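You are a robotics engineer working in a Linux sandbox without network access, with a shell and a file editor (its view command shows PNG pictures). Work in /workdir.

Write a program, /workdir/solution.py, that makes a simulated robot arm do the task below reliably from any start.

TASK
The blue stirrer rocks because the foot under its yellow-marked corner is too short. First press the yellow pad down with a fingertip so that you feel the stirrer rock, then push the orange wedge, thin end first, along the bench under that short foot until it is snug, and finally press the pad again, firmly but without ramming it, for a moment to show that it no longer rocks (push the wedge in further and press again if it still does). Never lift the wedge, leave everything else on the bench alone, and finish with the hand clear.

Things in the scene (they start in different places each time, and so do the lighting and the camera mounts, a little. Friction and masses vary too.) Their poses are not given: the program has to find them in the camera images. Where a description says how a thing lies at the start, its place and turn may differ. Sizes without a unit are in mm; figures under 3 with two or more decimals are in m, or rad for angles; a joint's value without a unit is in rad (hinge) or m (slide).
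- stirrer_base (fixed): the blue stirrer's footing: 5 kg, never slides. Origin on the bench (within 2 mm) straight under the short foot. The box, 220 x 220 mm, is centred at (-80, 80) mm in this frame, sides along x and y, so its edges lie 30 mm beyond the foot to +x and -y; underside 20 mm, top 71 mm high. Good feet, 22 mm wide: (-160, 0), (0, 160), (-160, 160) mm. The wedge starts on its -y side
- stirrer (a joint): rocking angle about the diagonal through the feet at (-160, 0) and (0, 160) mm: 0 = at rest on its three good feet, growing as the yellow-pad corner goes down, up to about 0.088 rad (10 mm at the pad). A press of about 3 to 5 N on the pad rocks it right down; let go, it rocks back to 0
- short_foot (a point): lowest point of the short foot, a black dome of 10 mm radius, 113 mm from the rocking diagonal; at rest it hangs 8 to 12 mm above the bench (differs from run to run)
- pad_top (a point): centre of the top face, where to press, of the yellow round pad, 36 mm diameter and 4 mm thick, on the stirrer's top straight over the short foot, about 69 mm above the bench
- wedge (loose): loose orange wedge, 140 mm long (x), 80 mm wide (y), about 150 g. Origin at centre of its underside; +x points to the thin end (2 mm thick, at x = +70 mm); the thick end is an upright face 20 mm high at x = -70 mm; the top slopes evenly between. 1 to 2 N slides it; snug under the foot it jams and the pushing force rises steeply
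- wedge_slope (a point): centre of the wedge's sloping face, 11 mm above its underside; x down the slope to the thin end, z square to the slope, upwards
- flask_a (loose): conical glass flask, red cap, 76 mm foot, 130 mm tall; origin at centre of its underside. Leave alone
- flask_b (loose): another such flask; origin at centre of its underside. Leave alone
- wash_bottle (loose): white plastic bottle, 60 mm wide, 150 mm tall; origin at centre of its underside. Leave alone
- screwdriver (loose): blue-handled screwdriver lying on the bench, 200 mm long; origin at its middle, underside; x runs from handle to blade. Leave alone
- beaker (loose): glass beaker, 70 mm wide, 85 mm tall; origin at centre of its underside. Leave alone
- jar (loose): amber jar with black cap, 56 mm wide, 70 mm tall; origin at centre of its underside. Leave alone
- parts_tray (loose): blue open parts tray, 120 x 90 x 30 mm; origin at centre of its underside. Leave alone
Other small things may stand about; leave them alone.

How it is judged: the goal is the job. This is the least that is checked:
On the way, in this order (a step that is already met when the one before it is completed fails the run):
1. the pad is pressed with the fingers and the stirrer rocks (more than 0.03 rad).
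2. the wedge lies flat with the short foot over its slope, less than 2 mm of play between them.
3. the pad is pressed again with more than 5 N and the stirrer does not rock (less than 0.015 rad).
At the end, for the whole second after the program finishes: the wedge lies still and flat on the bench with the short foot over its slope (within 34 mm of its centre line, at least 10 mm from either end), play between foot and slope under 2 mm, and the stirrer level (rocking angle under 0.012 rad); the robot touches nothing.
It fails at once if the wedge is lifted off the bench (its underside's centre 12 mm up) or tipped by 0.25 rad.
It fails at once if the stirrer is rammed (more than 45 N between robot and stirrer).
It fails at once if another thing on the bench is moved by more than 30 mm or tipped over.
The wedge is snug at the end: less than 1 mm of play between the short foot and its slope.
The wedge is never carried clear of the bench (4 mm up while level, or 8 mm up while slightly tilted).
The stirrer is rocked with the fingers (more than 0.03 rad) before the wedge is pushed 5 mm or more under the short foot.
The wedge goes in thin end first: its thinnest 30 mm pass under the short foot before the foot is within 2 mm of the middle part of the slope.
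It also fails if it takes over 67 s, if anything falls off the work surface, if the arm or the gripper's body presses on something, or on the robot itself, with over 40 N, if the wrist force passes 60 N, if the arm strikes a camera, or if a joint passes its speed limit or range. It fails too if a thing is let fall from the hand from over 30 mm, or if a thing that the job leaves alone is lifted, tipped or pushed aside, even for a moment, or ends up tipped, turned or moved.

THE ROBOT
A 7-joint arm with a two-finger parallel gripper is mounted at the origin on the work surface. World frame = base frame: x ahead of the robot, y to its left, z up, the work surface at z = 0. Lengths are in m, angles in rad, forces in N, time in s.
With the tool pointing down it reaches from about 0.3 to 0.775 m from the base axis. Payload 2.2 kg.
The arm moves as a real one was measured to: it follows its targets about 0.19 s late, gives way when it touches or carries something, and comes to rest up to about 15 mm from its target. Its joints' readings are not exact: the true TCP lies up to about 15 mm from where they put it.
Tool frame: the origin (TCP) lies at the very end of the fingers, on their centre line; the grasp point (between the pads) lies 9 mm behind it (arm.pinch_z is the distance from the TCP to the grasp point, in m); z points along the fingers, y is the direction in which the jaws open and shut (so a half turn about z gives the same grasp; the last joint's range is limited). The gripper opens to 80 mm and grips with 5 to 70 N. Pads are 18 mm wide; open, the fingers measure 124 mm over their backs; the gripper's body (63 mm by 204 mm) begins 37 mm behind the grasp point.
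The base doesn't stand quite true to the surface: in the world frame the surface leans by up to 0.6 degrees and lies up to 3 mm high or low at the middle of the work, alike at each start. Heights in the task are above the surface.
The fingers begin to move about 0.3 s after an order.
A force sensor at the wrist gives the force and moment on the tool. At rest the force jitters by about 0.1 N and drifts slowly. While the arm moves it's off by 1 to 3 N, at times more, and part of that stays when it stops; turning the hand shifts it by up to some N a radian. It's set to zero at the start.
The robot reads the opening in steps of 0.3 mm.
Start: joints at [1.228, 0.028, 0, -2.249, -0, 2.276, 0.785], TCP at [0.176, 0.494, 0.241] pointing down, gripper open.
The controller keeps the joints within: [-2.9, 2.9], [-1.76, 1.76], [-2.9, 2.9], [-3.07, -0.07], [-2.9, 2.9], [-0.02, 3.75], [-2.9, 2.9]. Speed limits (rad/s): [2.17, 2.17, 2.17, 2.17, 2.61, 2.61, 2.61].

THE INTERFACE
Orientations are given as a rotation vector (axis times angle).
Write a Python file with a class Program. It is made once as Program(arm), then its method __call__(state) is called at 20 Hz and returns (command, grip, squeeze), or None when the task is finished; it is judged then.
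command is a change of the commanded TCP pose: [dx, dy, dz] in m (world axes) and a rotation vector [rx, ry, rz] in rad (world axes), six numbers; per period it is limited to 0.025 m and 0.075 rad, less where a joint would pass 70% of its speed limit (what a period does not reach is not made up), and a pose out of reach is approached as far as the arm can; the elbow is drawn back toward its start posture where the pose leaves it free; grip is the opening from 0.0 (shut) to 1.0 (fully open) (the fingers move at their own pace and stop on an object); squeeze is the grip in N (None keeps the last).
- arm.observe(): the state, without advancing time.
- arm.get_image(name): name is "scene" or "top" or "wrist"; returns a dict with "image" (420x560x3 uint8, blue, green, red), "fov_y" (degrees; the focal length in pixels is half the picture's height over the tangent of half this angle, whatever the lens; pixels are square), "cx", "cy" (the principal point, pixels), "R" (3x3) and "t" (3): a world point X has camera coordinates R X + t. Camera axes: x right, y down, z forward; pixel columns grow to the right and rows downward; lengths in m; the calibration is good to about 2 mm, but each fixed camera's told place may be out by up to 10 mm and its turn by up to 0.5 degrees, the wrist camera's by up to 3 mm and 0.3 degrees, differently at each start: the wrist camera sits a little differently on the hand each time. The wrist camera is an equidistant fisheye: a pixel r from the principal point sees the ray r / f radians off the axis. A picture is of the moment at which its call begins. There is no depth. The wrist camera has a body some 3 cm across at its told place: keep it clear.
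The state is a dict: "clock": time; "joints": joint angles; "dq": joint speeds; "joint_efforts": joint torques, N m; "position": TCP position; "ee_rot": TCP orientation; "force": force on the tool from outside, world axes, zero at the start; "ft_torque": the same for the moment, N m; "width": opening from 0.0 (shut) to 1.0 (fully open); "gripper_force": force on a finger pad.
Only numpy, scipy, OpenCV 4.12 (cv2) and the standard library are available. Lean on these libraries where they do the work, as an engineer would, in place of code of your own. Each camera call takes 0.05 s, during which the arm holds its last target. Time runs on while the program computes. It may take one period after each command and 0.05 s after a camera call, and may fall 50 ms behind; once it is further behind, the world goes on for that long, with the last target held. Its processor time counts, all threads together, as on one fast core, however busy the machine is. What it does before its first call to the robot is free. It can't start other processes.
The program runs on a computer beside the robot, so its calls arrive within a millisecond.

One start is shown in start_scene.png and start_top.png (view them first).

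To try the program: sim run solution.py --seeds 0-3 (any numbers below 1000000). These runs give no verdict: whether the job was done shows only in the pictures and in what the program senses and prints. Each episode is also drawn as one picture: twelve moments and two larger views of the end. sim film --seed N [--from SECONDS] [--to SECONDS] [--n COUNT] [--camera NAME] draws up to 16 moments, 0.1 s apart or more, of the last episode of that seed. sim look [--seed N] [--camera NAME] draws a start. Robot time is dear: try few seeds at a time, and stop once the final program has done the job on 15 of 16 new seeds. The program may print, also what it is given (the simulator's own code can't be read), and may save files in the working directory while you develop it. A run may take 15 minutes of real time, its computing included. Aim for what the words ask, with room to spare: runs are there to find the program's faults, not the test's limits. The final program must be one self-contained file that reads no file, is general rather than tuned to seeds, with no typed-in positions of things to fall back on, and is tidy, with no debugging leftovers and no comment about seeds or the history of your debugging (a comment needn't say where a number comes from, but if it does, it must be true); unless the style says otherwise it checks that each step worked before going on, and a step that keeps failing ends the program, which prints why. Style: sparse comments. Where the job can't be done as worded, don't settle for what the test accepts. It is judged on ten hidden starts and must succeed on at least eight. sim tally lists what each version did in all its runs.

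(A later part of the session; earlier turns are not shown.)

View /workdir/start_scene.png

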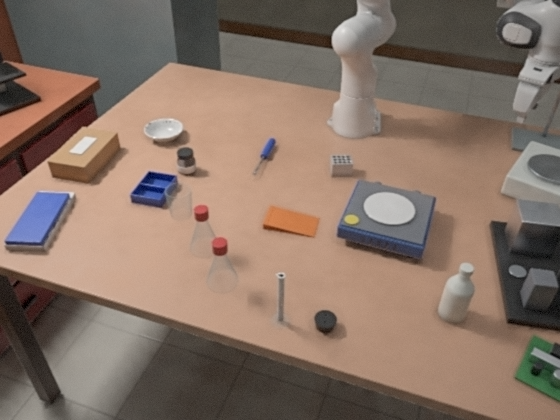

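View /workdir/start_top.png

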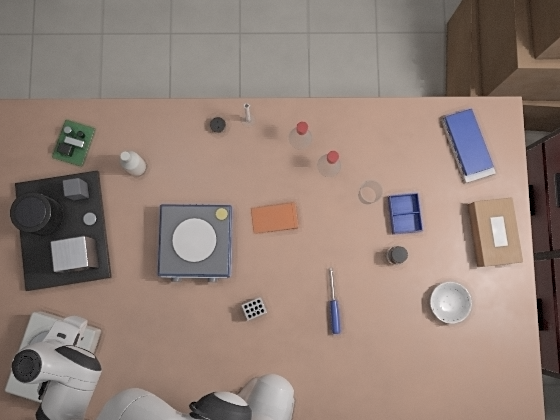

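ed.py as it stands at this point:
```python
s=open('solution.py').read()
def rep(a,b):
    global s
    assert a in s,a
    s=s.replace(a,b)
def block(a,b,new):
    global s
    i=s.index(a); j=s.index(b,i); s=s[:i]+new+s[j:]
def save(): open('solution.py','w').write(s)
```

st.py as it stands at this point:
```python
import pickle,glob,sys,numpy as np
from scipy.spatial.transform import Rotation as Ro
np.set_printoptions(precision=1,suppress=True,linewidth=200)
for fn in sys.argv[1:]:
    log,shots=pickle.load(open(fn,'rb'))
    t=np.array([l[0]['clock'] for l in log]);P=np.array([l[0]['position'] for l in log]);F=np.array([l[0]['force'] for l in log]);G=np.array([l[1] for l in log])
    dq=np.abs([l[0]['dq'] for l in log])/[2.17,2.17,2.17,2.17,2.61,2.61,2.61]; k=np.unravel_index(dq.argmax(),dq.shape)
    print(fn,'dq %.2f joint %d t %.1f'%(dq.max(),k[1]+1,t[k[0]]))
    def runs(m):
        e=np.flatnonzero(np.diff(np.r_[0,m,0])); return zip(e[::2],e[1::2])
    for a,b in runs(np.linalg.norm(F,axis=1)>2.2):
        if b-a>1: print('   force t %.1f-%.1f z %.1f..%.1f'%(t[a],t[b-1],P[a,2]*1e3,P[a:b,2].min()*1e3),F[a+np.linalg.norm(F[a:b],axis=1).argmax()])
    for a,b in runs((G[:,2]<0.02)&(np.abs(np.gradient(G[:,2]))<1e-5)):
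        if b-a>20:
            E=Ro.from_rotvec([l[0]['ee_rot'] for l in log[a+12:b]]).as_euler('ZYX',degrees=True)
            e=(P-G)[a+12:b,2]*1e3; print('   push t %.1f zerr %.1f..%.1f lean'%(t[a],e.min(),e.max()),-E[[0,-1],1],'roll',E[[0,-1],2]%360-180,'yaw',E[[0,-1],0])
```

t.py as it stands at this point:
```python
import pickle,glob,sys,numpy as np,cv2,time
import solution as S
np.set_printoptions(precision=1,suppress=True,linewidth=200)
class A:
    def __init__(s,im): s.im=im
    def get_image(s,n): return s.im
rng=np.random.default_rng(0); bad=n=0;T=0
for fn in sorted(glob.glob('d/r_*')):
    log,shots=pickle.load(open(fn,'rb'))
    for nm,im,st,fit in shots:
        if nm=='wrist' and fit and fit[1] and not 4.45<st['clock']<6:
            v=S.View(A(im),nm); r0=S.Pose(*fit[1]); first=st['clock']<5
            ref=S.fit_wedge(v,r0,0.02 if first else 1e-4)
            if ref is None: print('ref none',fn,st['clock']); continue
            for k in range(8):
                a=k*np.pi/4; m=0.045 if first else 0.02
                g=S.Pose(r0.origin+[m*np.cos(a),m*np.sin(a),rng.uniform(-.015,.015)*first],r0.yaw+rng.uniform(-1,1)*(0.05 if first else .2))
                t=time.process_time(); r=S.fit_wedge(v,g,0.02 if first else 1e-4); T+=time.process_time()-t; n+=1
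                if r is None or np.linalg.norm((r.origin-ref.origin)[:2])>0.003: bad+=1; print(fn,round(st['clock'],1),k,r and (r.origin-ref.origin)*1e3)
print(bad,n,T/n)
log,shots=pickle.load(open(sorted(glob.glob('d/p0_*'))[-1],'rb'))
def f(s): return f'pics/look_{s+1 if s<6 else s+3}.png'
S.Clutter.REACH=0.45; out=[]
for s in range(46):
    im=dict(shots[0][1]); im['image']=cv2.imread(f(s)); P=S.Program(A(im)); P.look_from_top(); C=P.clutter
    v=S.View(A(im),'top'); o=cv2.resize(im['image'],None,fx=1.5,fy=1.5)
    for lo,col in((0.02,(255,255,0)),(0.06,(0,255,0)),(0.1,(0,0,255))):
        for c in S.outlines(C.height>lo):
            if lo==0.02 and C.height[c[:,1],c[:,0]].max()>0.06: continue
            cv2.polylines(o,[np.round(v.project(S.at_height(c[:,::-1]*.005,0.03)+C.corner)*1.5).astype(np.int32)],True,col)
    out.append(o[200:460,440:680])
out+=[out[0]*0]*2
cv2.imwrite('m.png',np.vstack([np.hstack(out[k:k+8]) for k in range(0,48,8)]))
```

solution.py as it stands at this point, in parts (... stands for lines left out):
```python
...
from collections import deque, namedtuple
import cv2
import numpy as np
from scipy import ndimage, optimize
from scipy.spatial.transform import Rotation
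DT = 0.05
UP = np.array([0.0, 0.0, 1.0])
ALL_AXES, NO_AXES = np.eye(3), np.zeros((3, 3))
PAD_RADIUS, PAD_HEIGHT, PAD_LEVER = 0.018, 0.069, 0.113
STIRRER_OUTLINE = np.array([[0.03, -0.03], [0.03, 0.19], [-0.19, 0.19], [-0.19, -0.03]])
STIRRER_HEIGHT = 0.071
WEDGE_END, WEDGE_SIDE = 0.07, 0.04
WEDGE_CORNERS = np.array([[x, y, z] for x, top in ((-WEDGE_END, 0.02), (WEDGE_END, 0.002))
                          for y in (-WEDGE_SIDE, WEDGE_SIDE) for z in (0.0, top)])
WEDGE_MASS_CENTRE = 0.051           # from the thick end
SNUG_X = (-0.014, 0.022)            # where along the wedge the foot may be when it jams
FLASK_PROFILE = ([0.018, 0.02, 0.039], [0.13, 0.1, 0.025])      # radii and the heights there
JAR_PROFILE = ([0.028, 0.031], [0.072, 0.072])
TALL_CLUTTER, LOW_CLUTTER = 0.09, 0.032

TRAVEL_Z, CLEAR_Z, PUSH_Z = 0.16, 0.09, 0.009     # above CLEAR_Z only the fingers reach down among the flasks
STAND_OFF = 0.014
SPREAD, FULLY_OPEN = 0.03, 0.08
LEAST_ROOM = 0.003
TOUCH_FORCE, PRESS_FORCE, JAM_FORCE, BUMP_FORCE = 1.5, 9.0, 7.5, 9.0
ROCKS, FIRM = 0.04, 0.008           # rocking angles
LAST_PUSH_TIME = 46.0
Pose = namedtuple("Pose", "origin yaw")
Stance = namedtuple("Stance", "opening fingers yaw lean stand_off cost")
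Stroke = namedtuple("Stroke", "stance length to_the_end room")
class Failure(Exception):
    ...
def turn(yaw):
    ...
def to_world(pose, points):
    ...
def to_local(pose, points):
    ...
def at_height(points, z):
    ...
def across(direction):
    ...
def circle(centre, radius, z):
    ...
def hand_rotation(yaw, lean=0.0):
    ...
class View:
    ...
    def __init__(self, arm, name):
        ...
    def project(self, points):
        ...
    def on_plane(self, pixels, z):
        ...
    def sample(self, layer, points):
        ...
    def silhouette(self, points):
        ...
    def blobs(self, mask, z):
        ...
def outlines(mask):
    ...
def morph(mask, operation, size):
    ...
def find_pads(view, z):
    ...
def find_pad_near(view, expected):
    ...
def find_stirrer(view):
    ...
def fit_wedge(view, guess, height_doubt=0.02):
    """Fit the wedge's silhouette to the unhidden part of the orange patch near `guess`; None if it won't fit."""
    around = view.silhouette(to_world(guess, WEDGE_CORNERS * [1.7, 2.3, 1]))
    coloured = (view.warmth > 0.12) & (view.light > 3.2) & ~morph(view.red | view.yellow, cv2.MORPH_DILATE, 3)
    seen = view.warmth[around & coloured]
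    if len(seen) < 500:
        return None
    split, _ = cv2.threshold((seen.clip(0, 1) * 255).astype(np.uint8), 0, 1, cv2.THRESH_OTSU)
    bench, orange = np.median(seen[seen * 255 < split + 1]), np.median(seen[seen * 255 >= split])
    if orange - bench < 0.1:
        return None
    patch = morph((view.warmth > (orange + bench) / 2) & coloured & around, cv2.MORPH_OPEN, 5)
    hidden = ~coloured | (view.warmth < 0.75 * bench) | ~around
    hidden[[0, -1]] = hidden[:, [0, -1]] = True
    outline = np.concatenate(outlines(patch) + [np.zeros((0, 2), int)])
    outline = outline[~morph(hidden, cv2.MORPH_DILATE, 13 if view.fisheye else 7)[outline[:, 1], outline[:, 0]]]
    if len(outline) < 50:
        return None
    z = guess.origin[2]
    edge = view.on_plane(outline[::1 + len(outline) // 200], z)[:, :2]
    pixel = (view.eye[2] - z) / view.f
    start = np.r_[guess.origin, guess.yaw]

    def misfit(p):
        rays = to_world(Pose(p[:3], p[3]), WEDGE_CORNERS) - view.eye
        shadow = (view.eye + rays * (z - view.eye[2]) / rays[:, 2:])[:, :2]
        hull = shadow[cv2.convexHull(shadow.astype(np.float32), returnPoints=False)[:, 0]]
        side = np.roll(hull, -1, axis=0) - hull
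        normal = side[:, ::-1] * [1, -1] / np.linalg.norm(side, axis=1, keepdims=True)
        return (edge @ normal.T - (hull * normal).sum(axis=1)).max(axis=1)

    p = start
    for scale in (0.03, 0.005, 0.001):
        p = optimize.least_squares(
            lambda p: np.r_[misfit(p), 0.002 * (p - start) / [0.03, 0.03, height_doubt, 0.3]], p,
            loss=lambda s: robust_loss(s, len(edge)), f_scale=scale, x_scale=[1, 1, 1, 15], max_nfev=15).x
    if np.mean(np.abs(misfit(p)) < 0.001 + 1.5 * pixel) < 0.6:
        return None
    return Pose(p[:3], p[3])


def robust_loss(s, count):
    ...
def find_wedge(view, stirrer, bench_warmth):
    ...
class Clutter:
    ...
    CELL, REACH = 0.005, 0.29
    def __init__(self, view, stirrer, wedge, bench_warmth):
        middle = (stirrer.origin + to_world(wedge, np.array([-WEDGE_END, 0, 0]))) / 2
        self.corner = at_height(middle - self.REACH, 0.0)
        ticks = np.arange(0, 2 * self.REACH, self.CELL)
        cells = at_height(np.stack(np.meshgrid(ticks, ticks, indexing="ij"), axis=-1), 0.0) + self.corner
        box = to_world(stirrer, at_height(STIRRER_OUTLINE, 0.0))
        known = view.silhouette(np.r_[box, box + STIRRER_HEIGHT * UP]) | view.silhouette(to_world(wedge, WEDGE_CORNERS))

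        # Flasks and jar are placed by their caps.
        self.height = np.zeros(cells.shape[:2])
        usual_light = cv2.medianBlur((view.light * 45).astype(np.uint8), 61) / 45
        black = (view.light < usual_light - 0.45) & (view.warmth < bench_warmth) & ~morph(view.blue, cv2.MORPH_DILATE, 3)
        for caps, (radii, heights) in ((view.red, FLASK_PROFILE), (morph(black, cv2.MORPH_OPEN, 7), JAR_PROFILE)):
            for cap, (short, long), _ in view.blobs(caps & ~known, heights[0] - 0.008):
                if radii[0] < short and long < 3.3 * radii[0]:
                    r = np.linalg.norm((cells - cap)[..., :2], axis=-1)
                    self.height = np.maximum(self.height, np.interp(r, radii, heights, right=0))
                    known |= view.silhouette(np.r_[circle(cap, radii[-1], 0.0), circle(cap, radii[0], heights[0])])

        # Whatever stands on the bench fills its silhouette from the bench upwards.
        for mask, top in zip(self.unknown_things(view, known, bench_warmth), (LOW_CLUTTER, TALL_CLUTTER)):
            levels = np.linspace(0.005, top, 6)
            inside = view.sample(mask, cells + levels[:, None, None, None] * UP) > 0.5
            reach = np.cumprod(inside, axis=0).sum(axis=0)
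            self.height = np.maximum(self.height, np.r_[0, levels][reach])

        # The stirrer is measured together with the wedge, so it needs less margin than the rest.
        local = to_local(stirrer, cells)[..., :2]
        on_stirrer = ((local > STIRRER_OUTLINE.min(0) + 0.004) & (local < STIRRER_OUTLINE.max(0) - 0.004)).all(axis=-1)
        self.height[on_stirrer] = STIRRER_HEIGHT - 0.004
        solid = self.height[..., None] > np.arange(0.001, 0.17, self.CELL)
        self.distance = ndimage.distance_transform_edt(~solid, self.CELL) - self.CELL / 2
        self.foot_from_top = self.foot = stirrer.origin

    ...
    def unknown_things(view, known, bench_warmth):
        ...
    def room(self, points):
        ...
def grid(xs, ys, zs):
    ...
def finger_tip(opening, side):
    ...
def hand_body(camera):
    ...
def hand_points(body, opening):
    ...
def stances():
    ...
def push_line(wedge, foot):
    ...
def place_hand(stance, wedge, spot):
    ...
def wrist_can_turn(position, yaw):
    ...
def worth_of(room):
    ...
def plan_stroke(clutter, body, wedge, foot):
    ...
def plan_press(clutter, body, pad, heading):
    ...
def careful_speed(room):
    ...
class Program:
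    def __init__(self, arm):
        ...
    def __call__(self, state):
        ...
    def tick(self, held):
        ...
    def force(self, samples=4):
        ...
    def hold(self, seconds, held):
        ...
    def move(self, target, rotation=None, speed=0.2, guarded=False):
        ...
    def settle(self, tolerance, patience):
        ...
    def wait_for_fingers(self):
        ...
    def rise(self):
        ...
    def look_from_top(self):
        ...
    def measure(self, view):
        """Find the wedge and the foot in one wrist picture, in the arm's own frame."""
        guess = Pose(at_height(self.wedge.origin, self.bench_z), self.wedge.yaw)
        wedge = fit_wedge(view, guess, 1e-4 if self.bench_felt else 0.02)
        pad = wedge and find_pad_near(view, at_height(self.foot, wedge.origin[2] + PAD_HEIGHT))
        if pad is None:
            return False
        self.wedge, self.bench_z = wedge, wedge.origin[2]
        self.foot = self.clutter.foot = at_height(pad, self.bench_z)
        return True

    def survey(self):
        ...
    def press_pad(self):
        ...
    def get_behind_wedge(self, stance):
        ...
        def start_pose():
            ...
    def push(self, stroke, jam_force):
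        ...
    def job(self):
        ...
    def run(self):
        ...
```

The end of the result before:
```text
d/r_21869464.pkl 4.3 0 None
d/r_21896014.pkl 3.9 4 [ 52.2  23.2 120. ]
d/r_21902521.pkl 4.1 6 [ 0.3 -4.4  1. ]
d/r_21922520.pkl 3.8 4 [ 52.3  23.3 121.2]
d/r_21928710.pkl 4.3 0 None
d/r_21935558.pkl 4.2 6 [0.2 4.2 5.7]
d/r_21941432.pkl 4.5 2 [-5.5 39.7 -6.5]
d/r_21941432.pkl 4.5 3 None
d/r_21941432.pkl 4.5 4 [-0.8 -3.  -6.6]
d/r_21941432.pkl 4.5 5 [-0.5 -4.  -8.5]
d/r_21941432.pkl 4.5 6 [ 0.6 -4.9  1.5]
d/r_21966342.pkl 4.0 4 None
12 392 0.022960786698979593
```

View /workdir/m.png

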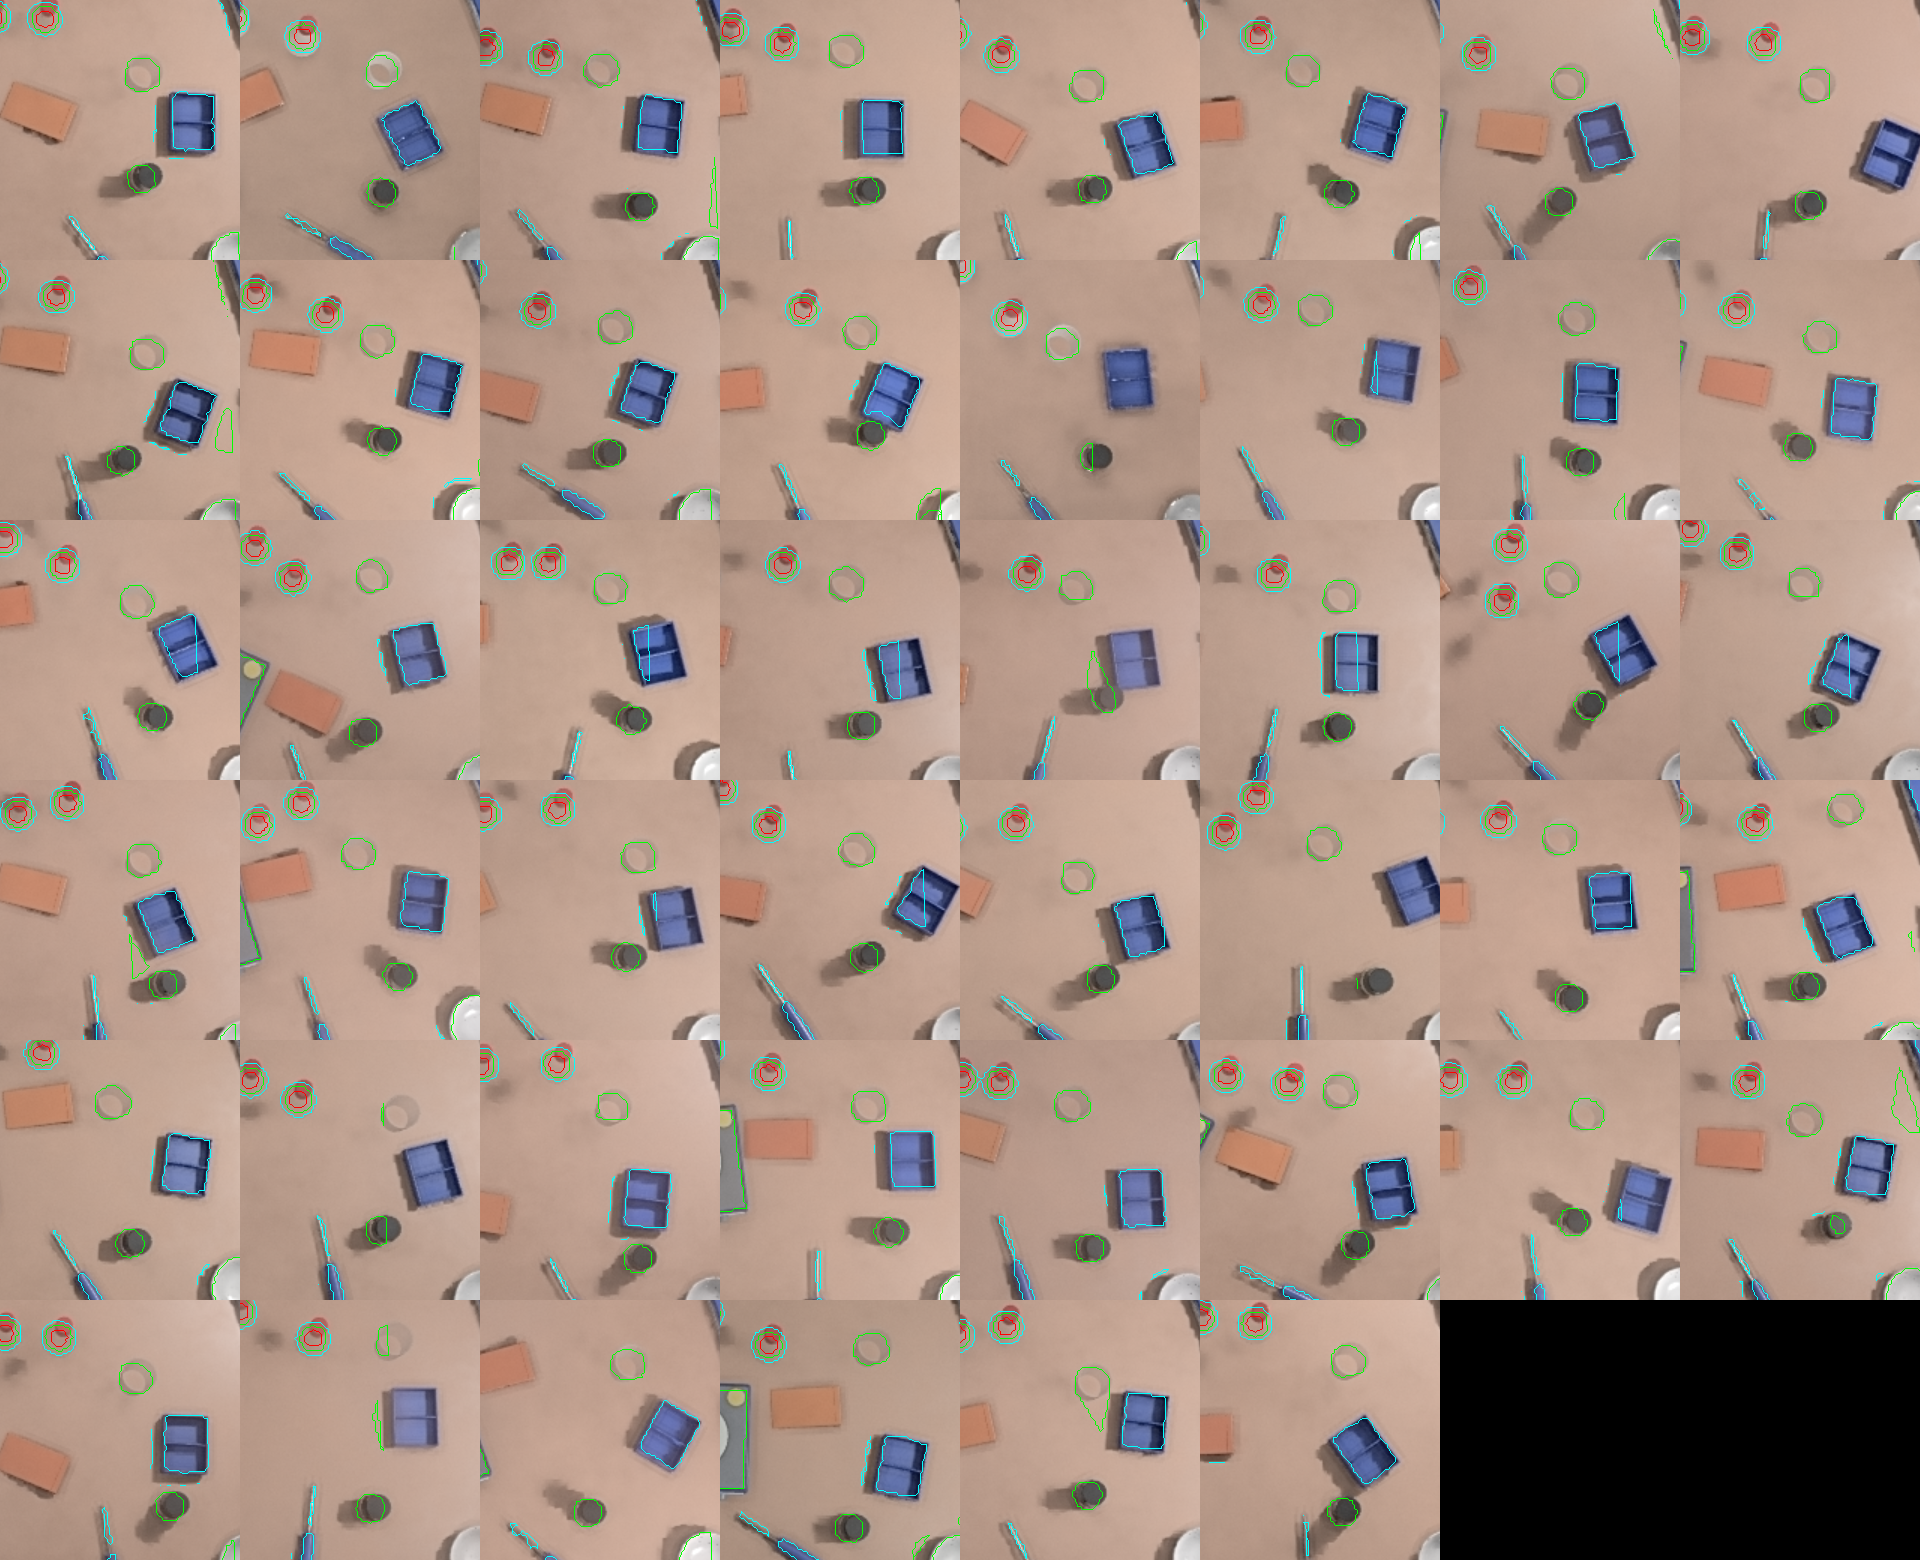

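```bash
cd /workdir; python3 - <<'E'
from ed import *
block("        guess = Pose(at_height(self.wedge.origin","        self.wedge, self.bench_z = wedge",'''        pad = find_pad_near(view, at_height(self.foot, self.bench_z + PAD_HEIGHT))
        if pad is None:
            return False
        guess = Pose(at_height(self.wedge.origin + pad - self.foot, self.bench_z), self.wedge.yaw)
        wedge = fit_wedge(view, guess, 1e-4 if self.bench_felt else 0.02)
        if wedge is None or abs(wedge.origin[2]) > 0.035:
            return False
        pad = view.on_plane(view.project(pad), wedge.origin[2] + PAD_HEIGHT)
''')
rep("for scale in (0.03, 0.005, 0.001):","for scale in (0.008, 0.001):")
rep("WEDGE_CORNERS * [1.7, 2.3, 1]","WEDGE_CORNERS * [1.6, 2.2, 1]")
save()
E
cat > t.py <<'E'
import pickle,glob,sys,numpy as np,cv2,time
import solution as S
np.set_printoptions(precision=2,suppress=True,linewidth=200)
class A:
    def __init__(s,im): s.im=im
    def get_image(s,n): return s.im
for fn in sorted(glob.glob('d/r_*')):
    log,shots=pickle.load(open(fn,'rb'))
    top=[s for s in shots if s[0]=='top'][0][1]; P=S.Program(A(top)); P.look_from_top(); w,f=P.wedge,P.foot
    v=S.View(A([s for s in shots if s[0]=='wrist'][0][1]),'wrist'); R=[]
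    for d in ([0,0,0],[.03,0,0],[0,-.03,0],[-.03,0,0],[0,.02,0]):
        P.wedge=S.Pose(w.origin+d,w.yaw);P.foot=f+d;P.bench_z=0; R.append(np.r_[P.wedge.origin,P.foot][:5] if P.measure(v) else np.full(5,np.nan))
    print(np.ptp(R,axis=0)*1e3)
log,shots=pickle.load(open(sorted(glob.glob('d/p0_*'))[-1],'rb'))
def f(s): return f'pics/look_{s+1 if s<6 else s+3}.png'
for s in range(46):
    im=dict(shots[0][1]); im['image']=cv2.imread(f(s)); view=S.View(A(im),'top')
    bw=np.median(view.warmth[150:300,200:400]);ul=cv2.medianBlur((view.light * 45).astype(np.uint8), 61) / 45
    o=[]
    for dl,dw in((.45,0),(.6,0),(.45,-.04)):
        black=(view.light<ul-dl)&(view.warmth<bw+dw)&~S.morph(view.blue,cv2.MORPH_DILATE,3)
        o.append([np.round(np.array(d)*1e3).astype(int).tolist() for c,d,_ in view.blobs(S.morph(black,cv2.MORPH_OPEN,7),.064) if .3<c[0]<.53 and -.45<c[1]<-.25])
    print(s,o)
E
OMP_NUM_THREADS=1 python3 t.py
```

```text
[0. 0. 0. 0. 0.]
[0. 0. 0. 0. 0.]
[0. 0. 0. 0. 0.]
[0. 0. 0. 0. 0.]
[0. 0. 0. 0. 0.]
[0. 0. 0. 0. 0.]
[0. 0. 0. 0. 0.]
[0. 0. 0. 0. 0.]
[0. 0. 0. 0. 0.]
[0. 0. 0. 0. 0.]
[0. 0. 0. 0. 0.]
[0. 0. 0. 0. 0.]
0 [[[47, 64]], [[42, 52]], [[48, 55]]]
1 [[[45, 45]], [[37, 43]], [[43, 44]]]
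2 [[[48, 48]], [[45, 45]], [[45, 48]]]
3 [[[45, 63]], [[39, 54]], [[45, 57]]]
4 [[[45, 60]], [[40, 59]], [[45, 54]]]
5 [[[46, 61]], [[41, 54]], [[45, 57]]]
6 [[[44, 49]], [], [[42, 42]]]
7 [[[48, 51]], [[42, 49]], [[48, 51]]]
8 [[[46, 63]], [[42, 60]], [[48, 49]]]
9 [[[45, 60]], [[42, 51]], [[46, 48]]]
10 [[[50, 54]], [], [[44, 45]]]
11 [[[42, 45]], [[21, 36]], [[42, 45]]]
12 [[[45, 48]], [[42, 45]], [[45, 48]]]
13 [[[42, 57]], [], [[42, 45]]]
14 [[[48, 60]], [[34, 49]], [[45, 50]]]
15 [[[42, 51]], [], [[41, 46]]]
16 [[[46, 61]], [[40, 52]], [[46, 50]]]
17 [[[46, 55]], [[17, 29]], [[45, 45]]]
18 [[[46, 62]], [[42, 60]], [[45, 57]]]
19 [[[45, 57]], [], [[42, 48]]]
20 [[], [], []]
21 [[[45, 50]], [[42, 45]], [[45, 48]]]
22 [[[47, 56]], [[42, 52]], [[47, 56]]]
23 [[[44, 64]], [[26, 33]], [[42, 57]]]
24 [[[45, 62]], [], [[45, 52]]]
25 [[[42, 51]], [], [[42, 42]]]
26 [[[42, 54]], [], [[42, 45]]]
27 [[[45, 64]], [[42, 52]], [[45, 60]]]
28 [[[47, 60]], [[44, 54]], [[48, 50]]]
29 [[[46, 67]], [[41, 53]], [[48, 60]]]
30 [[[48, 54]], [[45, 46]], [[45, 45]]]
31 [[[47, 67]], [[41, 63]], [[48, 57]]]
32 [[[48, 61]], [], [[45, 48]]]
33 [[[47, 64]], [], [[46, 56]]]
34 [[[44, 52]], [], [[39, 47]]]
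35 [[[45, 54]], [], [[42, 45]]]
36 [[[45, 57]], [], [[44, 45]]]
37 [[[54, 55]], [[44, 56]], [[49, 49]]]
38 [[[45, 53]], [[17, 26]], [[45, 45]]]
39 [[[19, 24]], [[19, 19]], []]
40 [[[43, 52]], [], [[42, 46]]]
41 [[[45, 54]], [], [[42, 45]]]
42 [[[42, 51]], [], [[39, 48]]]
43 [[[47, 60]], [[17, 17]], [[47, 57]]]
44 [[[47, 60]], [[41, 57]], [[45, 54]]]
45 [[[46, 54]], [[41, 49]], [[41, 47]]]
```

```bash
cd /workdir; sed -i 's/for dl,dw in((.45,0),(.6,0),(.45,-.04))/for dl,dw in((.3,-.04),(.22,-.05))/' t.py; OMP_NUM_THREADS=1 python3 t.py | tail -46 | paste - - 
```

```text
0 [[[48, 61]], [[51, 54]]]	1 [[[43, 48]], [[42, 51]]]
2 [[[47, 50]], [[49, 50]]]	3 [[[48, 61]], [[51, 61]]]
4 [[[45, 57]], [[50, 52]]]	5 [[[48, 57]], [[51, 57]]]
6 [[[42, 43]], [[39, 42]]]	7 [[[51, 60]], [[51, 60]]]
8 [[[52, 52]], [[49, 52]]]	9 [[[48, 49]], [[45, 49]]]
10 [[[48, 48]], [[44, 49]]]	11 [[[45, 47]], [[45, 48]]]
12 [[[45, 54]], [[44, 57]]]	13 [[[45, 49]], [[45, 49]]]
14 [[[46, 53]], [[47, 54]]]	15 [[[47, 47]], [[44, 49]]]
16 [[[50, 51]], [[51, 54]]]	17 [[[46, 49]], [[42, 45]]]
18 [[[46, 58]], [[52, 54]]]	19 [[[48, 48]], [[50, 52]]]
20 [[[46, 54]], [[47, 51]]]	21 [[[47, 50]], [[47, 52]]]
22 [[[50, 63]], [[55, 57]]]	23 [[[48, 57]], [[50, 55]]]
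24 [[[52, 53]], [[51, 51]]]	25 [[[45, 48]], [[44, 47]]]
26 [[[45, 48]], [[45, 51]]]	27 [[[52, 58]], [[52, 54]]]
28 [[[52, 52]], [[49, 52]]]	29 [[[52, 60]], [[54, 54]]]
30 [[[48, 51]], [[48, 53]]]	31 [[[51, 60]], [[51, 60]]]
32 [[[50, 50]], [[48, 51]]]	33 [[[52, 56]], [[53, 56]]]
34 [[[43, 51]], [[41, 43]]]	35 [[[45, 51]], [[48, 48]]]
36 [[[48, 48]], [[45, 51]]]	37 [[[52, 52]], [[51, 51]]]
38 [[[48, 49]], [[46, 48]]]	39 [[[45, 46]], [[45, 48]]]
40 [[[48, 49]], [[45, 48]]]	41 [[[45, 48]], [[45, 46]]]
42 [[[44, 51]], [[42, 45]]]	43 [[[48, 61]], [[50, 57]]]
44 [[[51, 57]], [[52, 52]]]	45 [[[46, 49]], [[48, 49]]]
```

```bash
cd /workdir; python3 - <<'E'
from ed import *
rep("black = (view.light < usual_light - 0.45) & (view.warmth < bench_warmth) & ~morph(view.blue, cv2.MORPH_DILATE, 3)","black = (view.light < usual_light - 0.26) & (view.warmth < bench_warmth - 0.045)\n        black &= ~morph(view.blue, cv2.MORPH_DILATE, 3)")
rep("TRAVEL_Z, CLEAR_Z, PUSH_Z = 0.16, 0.09, 0.009     # above CLEAR_Z only the fingers reach down among the flasks","TRAVEL_Z, CLEAR_Z, PUSH_Z = 0.16, 0.09, 0.009       # TCP heights; at CLEAR_Z the upright hand's body clears the flasks")
save()
E
OMP_NUM_THREADS=1 python3 off.py | awk -F'|' '{split($1,a," "); print a[1],a[3],$2,$3,$4}' | grep -E 'room[0-9] |room-|not'
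cat solution.py wrap.py > dev.py; cat >> dev.py <<'E'
    def push(s,stroke,jf):
        if jf==JAM_FORCE:
            yield from super().push(stroke._replace(length=stroke.length-0.045,to_the_end=False),jf); return True
        return (yield from super().push(stroke,jf))
E
sim run dev.py --seeds 41;  python3 st.py $(ls -t d/r_* | head -1)
```

```text
17 0.19  op30 (-1, 1) y0 l-25 len51 room7   op30 (-1, 1) y0 l10 len87 room11 
25 0.15  op80 (1,) y0 l-12 len36 room23   op80 (1,) y0 l20 len89 room9 
36 0.21  op80 (1,) y15 l10 len76 room22   op80 (1,) y0 l28 len90 room9 
seed 41: ran (49.04 s, 0.19 s of it while the program computed)
  peaks (forces smoothed over 0.04 s; joint_speed as a share of its limit): {'wrist_N': 17.64, 'joint_speed': 0.54}
  printed:
      fit t=0.1 (array([611.3,   7.6,  -0. ]), array([ 0.1,  0.2, -0. ]), np.float64(-1.8))
      fit t=3.5 (array([627.5, -15.8,   2.4]), array([ 0.8, -2.4,  2.4]), np.float64(0.8))
    pressed with 10.9 N: the stirrer gave 0.094 rad
      bench 2.4 -> 2.0 room 35 t=10.8
      fit t=5.1 (array([627.5, -15.9,   2. ]), array([-0. , -0.1,  0. ]), np.float64(0.0))
      plan 0.03 (-1, 1) 0 28 len 179 room 26 True
      fit t=13.6 (array([ 6.196e+02, -1.110e+01,  3.000e-01]), array([-7.9,  4.8, -1.7]), np.float64(0.2))
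    pushed the wedge 136 mm, ending at 0.4 N
      fit t=23.1 (array([620.7, 121.7,   2. ]), array([-6.3,  1. , -0. ]), np.float64(1.1))
    foot 43 mm in from the thin end, -8 mm off the centre line
    pressed with 11.2 N: the stirrer gave 0.031 rad
      bench 2.0 -> 2.0 room 35 t=29.4
      plan 0.03 (-1, 1) 0 28 len 42 room 26 True
      fit t=31.4 (array([618.6, 124.3,   1. ]), array([-2.1,  2.7, -1. ]), np.float64(0.1))
    pushed the wedge 33 mm, ending at 16.6 N
      fit t=41.1 (array([622.6, 151.3,   2. ]), array([-2.6, -3.5, -0. ]), np.float64(0.6))
    foot 72 mm in from the thin end, -4 mm off the centre line
    pressed with 11.5 N: the stirrer gave 0.004 rad
      bench 2.0 -> 2.0 room 36 t=47.2
    done: the wedge is snug and the stirrer no longer rocks
    d/r_21997492.pkl
seed 41 drawn, picture: /workdir/pics/film_14_41.png
1 run
d/r_21997492.pkl dq 0.54 joint 7 t 30.0
   force t 7.5-10.1 z 71.0..60.4 [-1.5 -3.8 11. ]
   force t 26.5-28.7 z 70.8..67.2 [-3.6 -2.3 11.2]
   force t 30.2-30.3 z 155.3..155.3 [-0.6 -2.6 -0.7]
   force t 35.3-38.0 z 10.9..10.9 [ -4.9 -16.7   4.5]
   force t 44.5-46.4 z 71.4..71.0 [-5.1 -1.8 11.6]
   push t 14.7 zerr -3.2..1.7 lean [28.4 28.2] roll [ 0.6 -0. ] yaw [91.5 92. ]
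   push t 32.5 zerr -1.1..2.4 lean [28.2 27.3] roll [ 0.8 -0.1] yaw [92.2 92.4]
```

```bash
cd /workdir; md5sum solution.py; sim run solution.py --seeds 1000-1007 | tee a.txt
```

```text
07a68cfd12b3d56e41e89ae22bc14ecf  solution.py
seed 1000: ran (43.51 s, 0.06 s of it while the program computed)
  peaks (forces smoothed over 0.04 s; joint_speed as a share of its limit): {'wrist_N': 12.48, 'joint_speed': 0.48}
  printed:
    pressed with 10.6 N: the stirrer gave 0.091 rad
    pushed the wedge 111 mm, ending at 0.1 N
    foot 35 mm in from the thin end, 20 mm off the centre line
    pushed the wedge 33 mm, ending at 8.7 N
    foot 62 mm in from the thin end, 9 mm off the centre line
    pressed with 11.2 N: the stirrer gave 0.003 rad
    done: the wedge is snug and the stirrer no longer rocks
seed 1001: ran (32.22 s, 0.12 s of it while the program computed)
  peaks (forces smoothed over 0.04 s; joint_speed as a share of its limit): {'wrist_N': 13.94, 'joint_speed': 0.47}
  printed:
    pressed with 11.2 N: the stirrer gave 0.092 rad
    pushed the wedge 125 mm, ending at 8.6 N
    foot 73 mm in from the thin end, -7 mm off the centre line
    pressed with 11.8 N: the stirrer gave 0.003 rad
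    done: the wedge is snug and the stirrer no longer rocks
seed 1002: ran (33.87 s, 0.23 s of it while the program computed)
  peaks (forces smoothed over 0.04 s; joint_speed as a share of its limit): {'wrist_N': 14.15, 'joint_speed': 0.46}
  printed:
    pressed with 11.5 N: the stirrer gave 0.097 rad
    pushed the wedge 125 mm, ending at 8.9 N
    foot 58 mm in from the thin end, -3 mm off the centre line
    pressed with 12.9 N: the stirrer gave 0.004 rad
    done: the wedge is snug and the stirrer no longer rocks
seed 1003: ran (44.77 s, 0.12 s of it while the program computed)
  peaks (forces smoothed over 0.04 s; joint_speed as a share of its limit): {'wrist_N': 13.25, 'joint_speed': 0.5}
  printed:
    pressed with 10.6 N: the stirrer gave 0.088 rad
    pushed the wedge 81 mm, ending at 0.5 N
    foot -11 mm in from the thin end, -6 mm off the centre line
    pushed the wedge 77 mm, ending at 8.6 N
    foot 64 mm in from the thin end, -4 mm off the centre line
    pressed with 11.6 N: the stirrer gave 0.003 rad
    done: the wedge is snug and the stirrer no longer rocks
seed 1004: ran (41.7 s, 0.05 s of it while the program computed)
  peaks (forces smoothed over 0.04 s; joint_speed as a share of its limit): {'wrist_N': 13.79, 'joint_speed': 0.56}
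  printed:
    pressed with 11.0 N: the stirrer gave 0.091 rad
    pushed the wedge 103 mm, ending at 0.1 N
    foot 24 mm in from the thin end, -2 mm off the centre line
    pushed the wedge 38 mm, ending at 8.6 N
    foot 56 mm in from the thin end, -3 mm off the centre line
    pressed with 11.9 N: the stirrer gave 0.003 rad
    done: the wedge is snug and the stirrer no longer rocks
seed 1005: ran (42.07 s, 0.27 s of it while the program computed)
  peaks (forces smoothed over 0.04 s; joint_speed as a share of its limit): {'wrist_N': 16.67, 'joint_speed': 0.63}
  printed:
    pressed with 12.6 N: the stirrer gave 0.092 rad
    pushed the wedge 57 mm, ending at 0.0 N
    foot -36 mm in from the thin end, 17 mm off the centre line
    pushed the wedge 97 mm, ending at 8.7 N
    foot 58 mm in from the thin end, -2 mm off the centre line
    pressed with 14.5 N: the stirrer gave 0.004 rad
    done: the wedge is snug and the stirrer no longer rocks
seed 1006: ran (42.64 s, 0.24 s of it while the program computed)
  peaks (forces smoothed over 0.04 s; joint_speed as a share of its limit): {'wrist_N': 12.37, 'joint_speed': 0.55}
  printed:
    pressed with 10.7 N: the stirrer gave 0.093 rad
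    pushed the wedge 81 mm, ending at -0.1 N
    foot -4 mm in from the thin end, -8 mm off the centre line
    pushed the wedge 74 mm, ending at 8.9 N
    foot 66 mm in from the thin end, 3 mm off the centre line
    pressed with 11.2 N: the stirrer gave 0.004 rad
    done: the wedge is snug and the stirrer no longer rocks
seed 1007: ran (33.77 s, 0.07 s of it while the program computed)
  peaks (forces smoothed over 0.04 s; joint_speed as a share of its limit): {'wrist_N': 14.59, 'joint_speed': 0.47}
  printed:
    pressed with 11.2 N: the stirrer gave 0.092 rad
    pushed the wedge 148 mm, ending at 8.7 N
    foot 66 mm in from the thin end, -3 mm off the centre line
    pressed with 12.7 N: the stirrer gave 0.004 rad
    done: the wedge is snug and the stirrer no longer rocks
seed 1000 drawn, picture: /workdir/pics/film_22_1000.png
seed 1001 drawn, picture: /workdir/pics/film_22_1001.png
seed 1002 drawn, picture: /workdir/pics/film_22_1002.png
seed 1003 drawn, picture: /workdir/pics/film_22_1003.png
seed 1004 drawn, picture: /workdir/pics/film_22_1004.png
seed 1005 drawn, picture: /workdir/pics/film_22_1005.png
seed 1006 drawn, picture: /workdir/pics/film_22_1006.png
seed 1007 drawn, picture: /workdir/pics/film_22_1007.png
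8 run
```

```bash
cd /workdir; sim run solution.py --seeds 1008-1015 | tee b.txt | grep -v 'drawn\|printed:'; sim film --seed 1000 --n 2 --camera scene; python3 -c "
import cv2,glob,os
f=max(glob.glob('pics/part*'),key=os.path.getmtime); print(f,cv2.imread(f).shape)"
```

```text
seed 1008: ran (43.26 s, 0.11 s of it while the program computed)
  peaks (forces smoothed over 0.04 s; joint_speed as a share of its limit): {'wrist_N': 13.71, 'joint_speed': 0.5}
    pressed with 10.8 N: the stirrer gave 0.088 rad
    pushed the wedge 89 mm, ending at 0.2 N
    foot -14 mm in from the thin end, 17 mm off the centre line
    pushed the wedge 84 mm, ending at 8.4 N
    foot 66 mm in from the thin end, -5 mm off the centre line
    pressed with 12.0 N: the stirrer gave 0.003 rad
    done: the wedge is snug and the stirrer no longer rocks
seed 1009: ran (43.63 s, 0.18 s of it while the program computed)
  peaks (forces smoothed over 0.04 s; joint_speed as a share of its limit): {'wrist_N': 12.33, 'joint_speed': 0.47}
    pressed with 10.9 N: the stirrer gave 0.094 rad
    pushed the wedge 83 mm, ending at 0.5 N
    foot -12 mm in from the thin end, 11 mm off the centre line
    pushed the wedge 87 mm, ending at 8.4 N
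    foot 71 mm in from the thin end, 4 mm off the centre line
    pressed with 11.1 N: the stirrer gave 0.004 rad
    done: the wedge is snug and the stirrer no longer rocks
seed 1010: ran (43.43 s, 0.07 s of it while the program computed)
  peaks (forces smoothed over 0.04 s; joint_speed as a share of its limit): {'wrist_N': 12.58, 'joint_speed': 0.54}
    pressed with 10.0 N: the stirrer gave 0.087 rad
    pushed the wedge 97 mm, ending at 0.1 N
    foot 5 mm in from the thin end, 14 mm off the centre line
    pushed the wedge 67 mm, ending at 8.8 N
    foot 68 mm in from the thin end, -4 mm off the centre line
    pressed with 11.1 N: the stirrer gave 0.003 rad
    done: the wedge is snug and the stirrer no longer rocks
seed 1011: ran (41.39 s, 0.19 s of it while the program computed)
  peaks (forces smoothed over 0.04 s; joint_speed as a share of its limit): {'wrist_N': 12.84, 'joint_speed': 0.68}
    pressed with 11.2 N: the stirrer gave 0.094 rad
    pushed the wedge 60 mm, ending at 1.0 N
    foot 13 mm in from the thin end, -2 mm off the centre line
    pushed the wedge 57 mm, ending at 9.1 N
    foot 66 mm in from the thin end, 1 mm off the centre line
    pressed with 11.4 N: the stirrer gave 0.004 rad
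    done: the wedge is snug and the stirrer no longer rocks
seed 1012: ran (41.07 s, 0.07 s of it while the program computed)
  peaks (forces smoothed over 0.04 s; joint_speed as a share of its limit): {'wrist_N': 14.38, 'joint_speed': 0.44}
    pressed with 11.5 N: the stirrer gave 0.091 rad
    pushed the wedge 85 mm, ending at 0.1 N
    foot 12 mm in from the thin end, 1 mm off the centre line
    pushed the wedge 66 mm, ending at 8.6 N
    foot 73 mm in from the thin end, -4 mm off the centre line
    pressed with 12.3 N: the stirrer gave 0.003 rad
    done: the wedge is snug and the stirrer no longer rocks
seed 1013: ran (44.72 s, 0.12 s of it while the program computed)
  peaks (forces smoothed over 0.04 s; joint_speed as a share of its limit): {'wrist_N': 11.93, 'joint_speed': 0.46}
    pressed with 9.2 N: the stirrer gave 0.091 rad
    pushed the wedge 120 mm, ending at 0.2 N
    foot 36 mm in from the thin end, -8 mm off the centre line
    pushed the wedge 41 mm, ending at 8.4 N
    foot 71 mm in from the thin end, 0 mm off the centre line
    pressed with 11.0 N: the stirrer gave 0.004 rad
    done: the wedge is snug and the stirrer no longer rocks
seed 1014: ran (33.99 s, 0.09 s of it while the program computed)
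  peaks (forces smoothed over 0.04 s; joint_speed as a share of its limit): {'wrist_N': 12.72, 'joint_speed': 0.4}
    pressed with 10.3 N: the stirrer gave 0.093 rad
    pushed the wedge 158 mm, ending at 8.5 N
    foot 80 mm in from the thin end, -5 mm off the centre line
    pressed with 11.3 N: the stirrer gave 0.004 rad
    done: the wedge is snug and the stirrer no longer rocks
seed 1015: ran (31.7 s)
  peaks (forces smoothed over 0.04 s; joint_speed as a share of its limit): {'wrist_N': 14.85, 'joint_speed': 0.49}
    pressed with 11.1 N: the stirrer gave 0.089 rad
    pushed the wedge 112 mm, ending at 8.6 N
    foot 64 mm in from the thin end, -7 mm off the centre line
    pressed with 12.6 N: the stirrer gave 0.003 rad
    done: the wedge is snug and the stirrer no longer rocks
8 run
picture: /workdir/pics/part_1_1000.png
pics/part_1_1000.png (450, 1200, 3)
```

```bash
cd /workdir; for c in scene top; do for s in $(seq 1000 1015); do p=$(sim film --seed $s --n 2 --camera $c | awk '/picture/{print $2}'); cp $p d/${c}_$s.png; done; done; python3 -c "
import cv2,numpy as np
for j in (0,1):
  o=[]
  for s in range(1000+8*j,1008+8*j):
    r=[]
    for c,crop in (('scene',np.s_[120:360,70:400]),('top',np.s_[110:350,220:480])):
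        i=cv2.imread(f'd/{c}_{s}.png'); a,b=i[:,:600][crop],i[:,600:][crop]
        if c=='scene': r.append(cv2.putText(b.copy(),str(s),(5,230),0,.7,(0,0,0),2))
        r.append(cv2.convertScaleAbs(cv2.absdiff(a,b),alpha=5))
    o.append(np.hstack(r))
  cv2.imwrite(f'm{j}.png',np.vstack([np.hstack(o[k:k+2]) for k in (0,2,4,6)]))"; sim tally | tail -8; md5sum solution.py
```

View /workdir/m0.png

View /workdir/m1.png

```text
version 1, probe0.py: 1 runs, on seeds 4; peak wrist force 14 N, highest fall 0 mm, largest shift of a thing to be left alone 0 mm
version 2, dev.py: 2 runs, on seeds 5,8; peak wrist force 13 N, highest fall 0 mm, largest shift of a thing to be left alone 0 mm
version 3, dev.py: 3 runs, on seeds 9,17,32; peak wrist force 13 N, highest fall 0 mm, largest shift of a thing to be left alone 0 mm
version 4, dev.py: 4 runs, on seeds 6-7,17,31; peak wrist force 13 N, highest fall 0 mm, largest shift of a thing to be left alone 0 mm
version 5, dev.py: 3 runs, on seeds 17,32,36; peak wrist force 14 N, highest fall 0 mm, largest shift of a thing to be left alone 0 mm
version 6, dev.py: 1 runs, on seeds 41; peak wrist force 18 N, highest fall 0 mm, largest shift of a thing to be left alone 0 mm
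version 7, solution.py as it stands: 16 runs, on seeds 1000-1015; peak wrist force 17 N, highest fall 0 mm, largest shift of a thing to be left alone 0 mm
07a68cfd12b3d56e41e89ae22bc14ecf  solution.py
```

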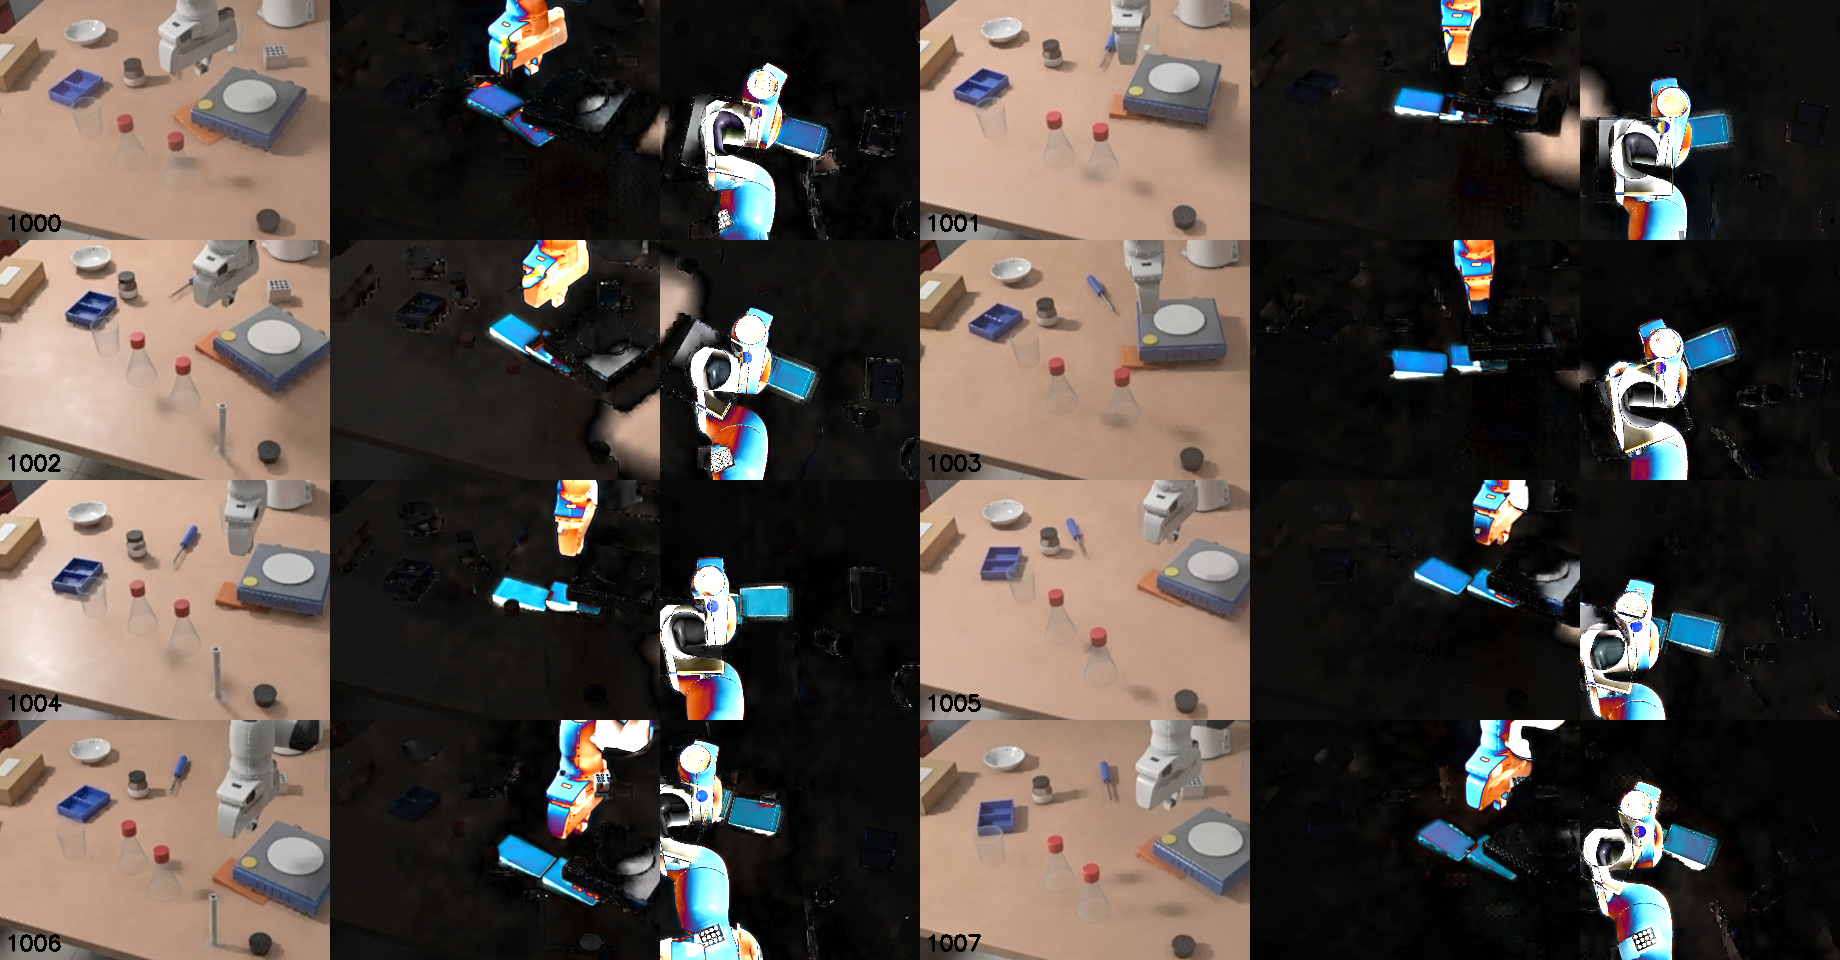

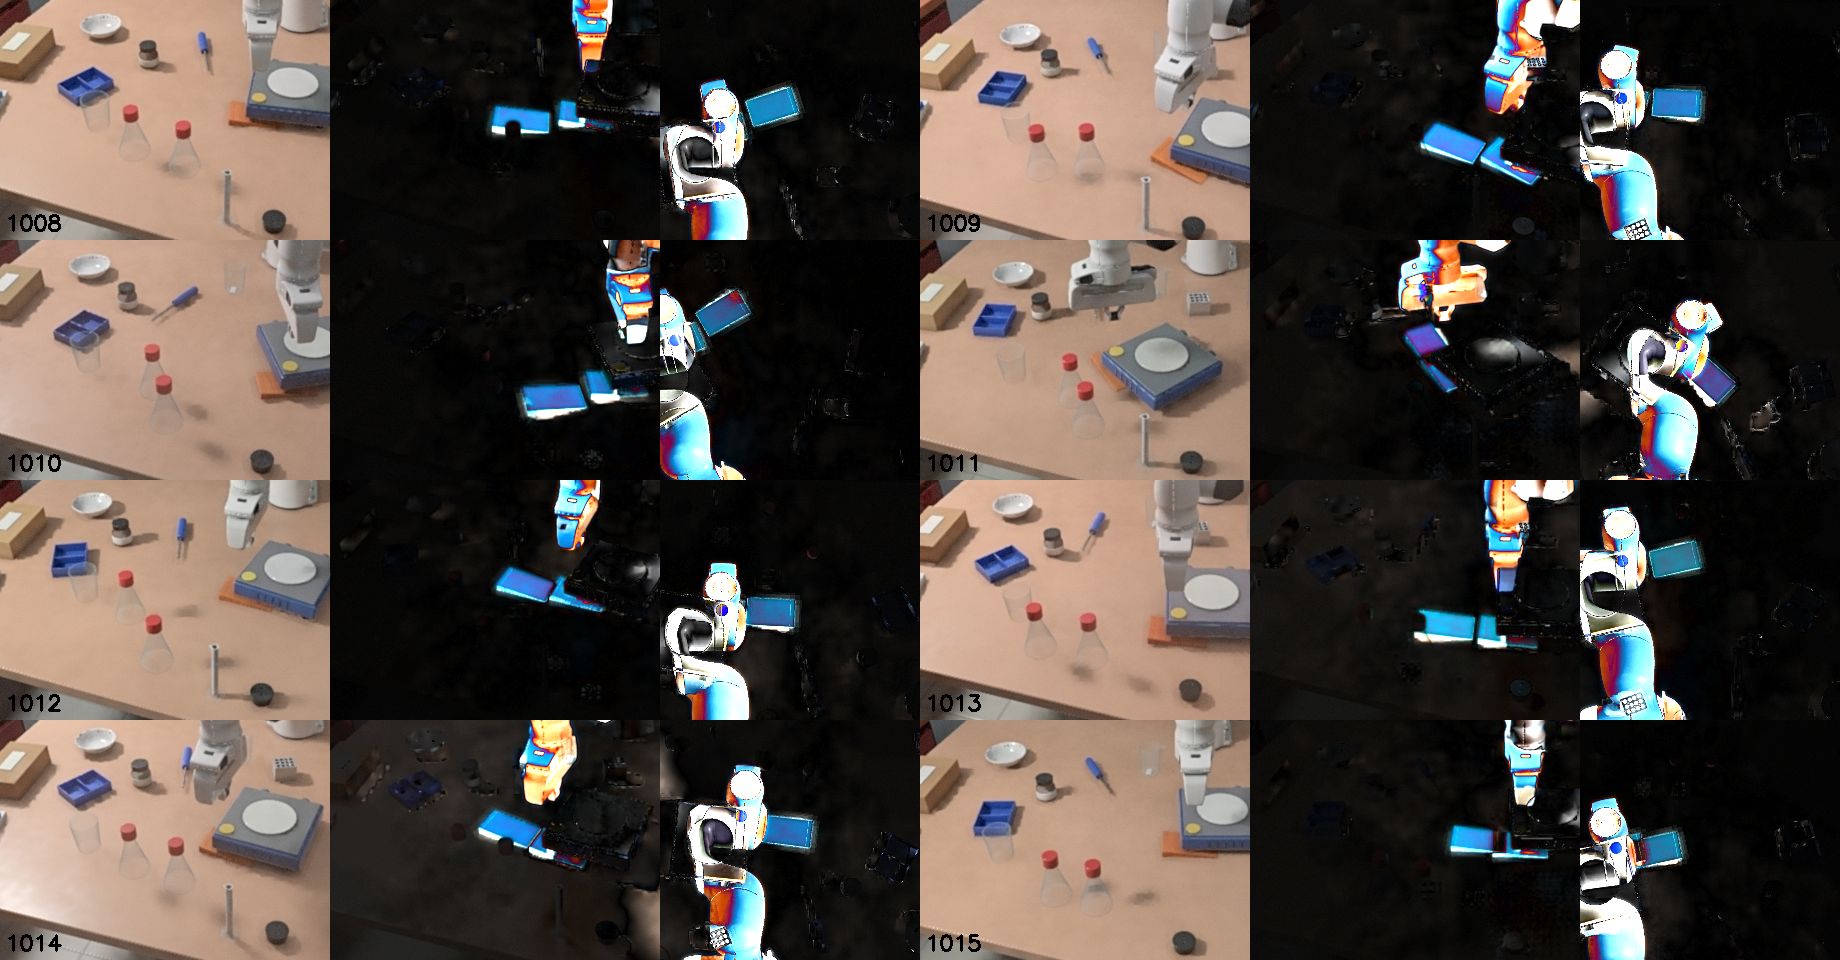

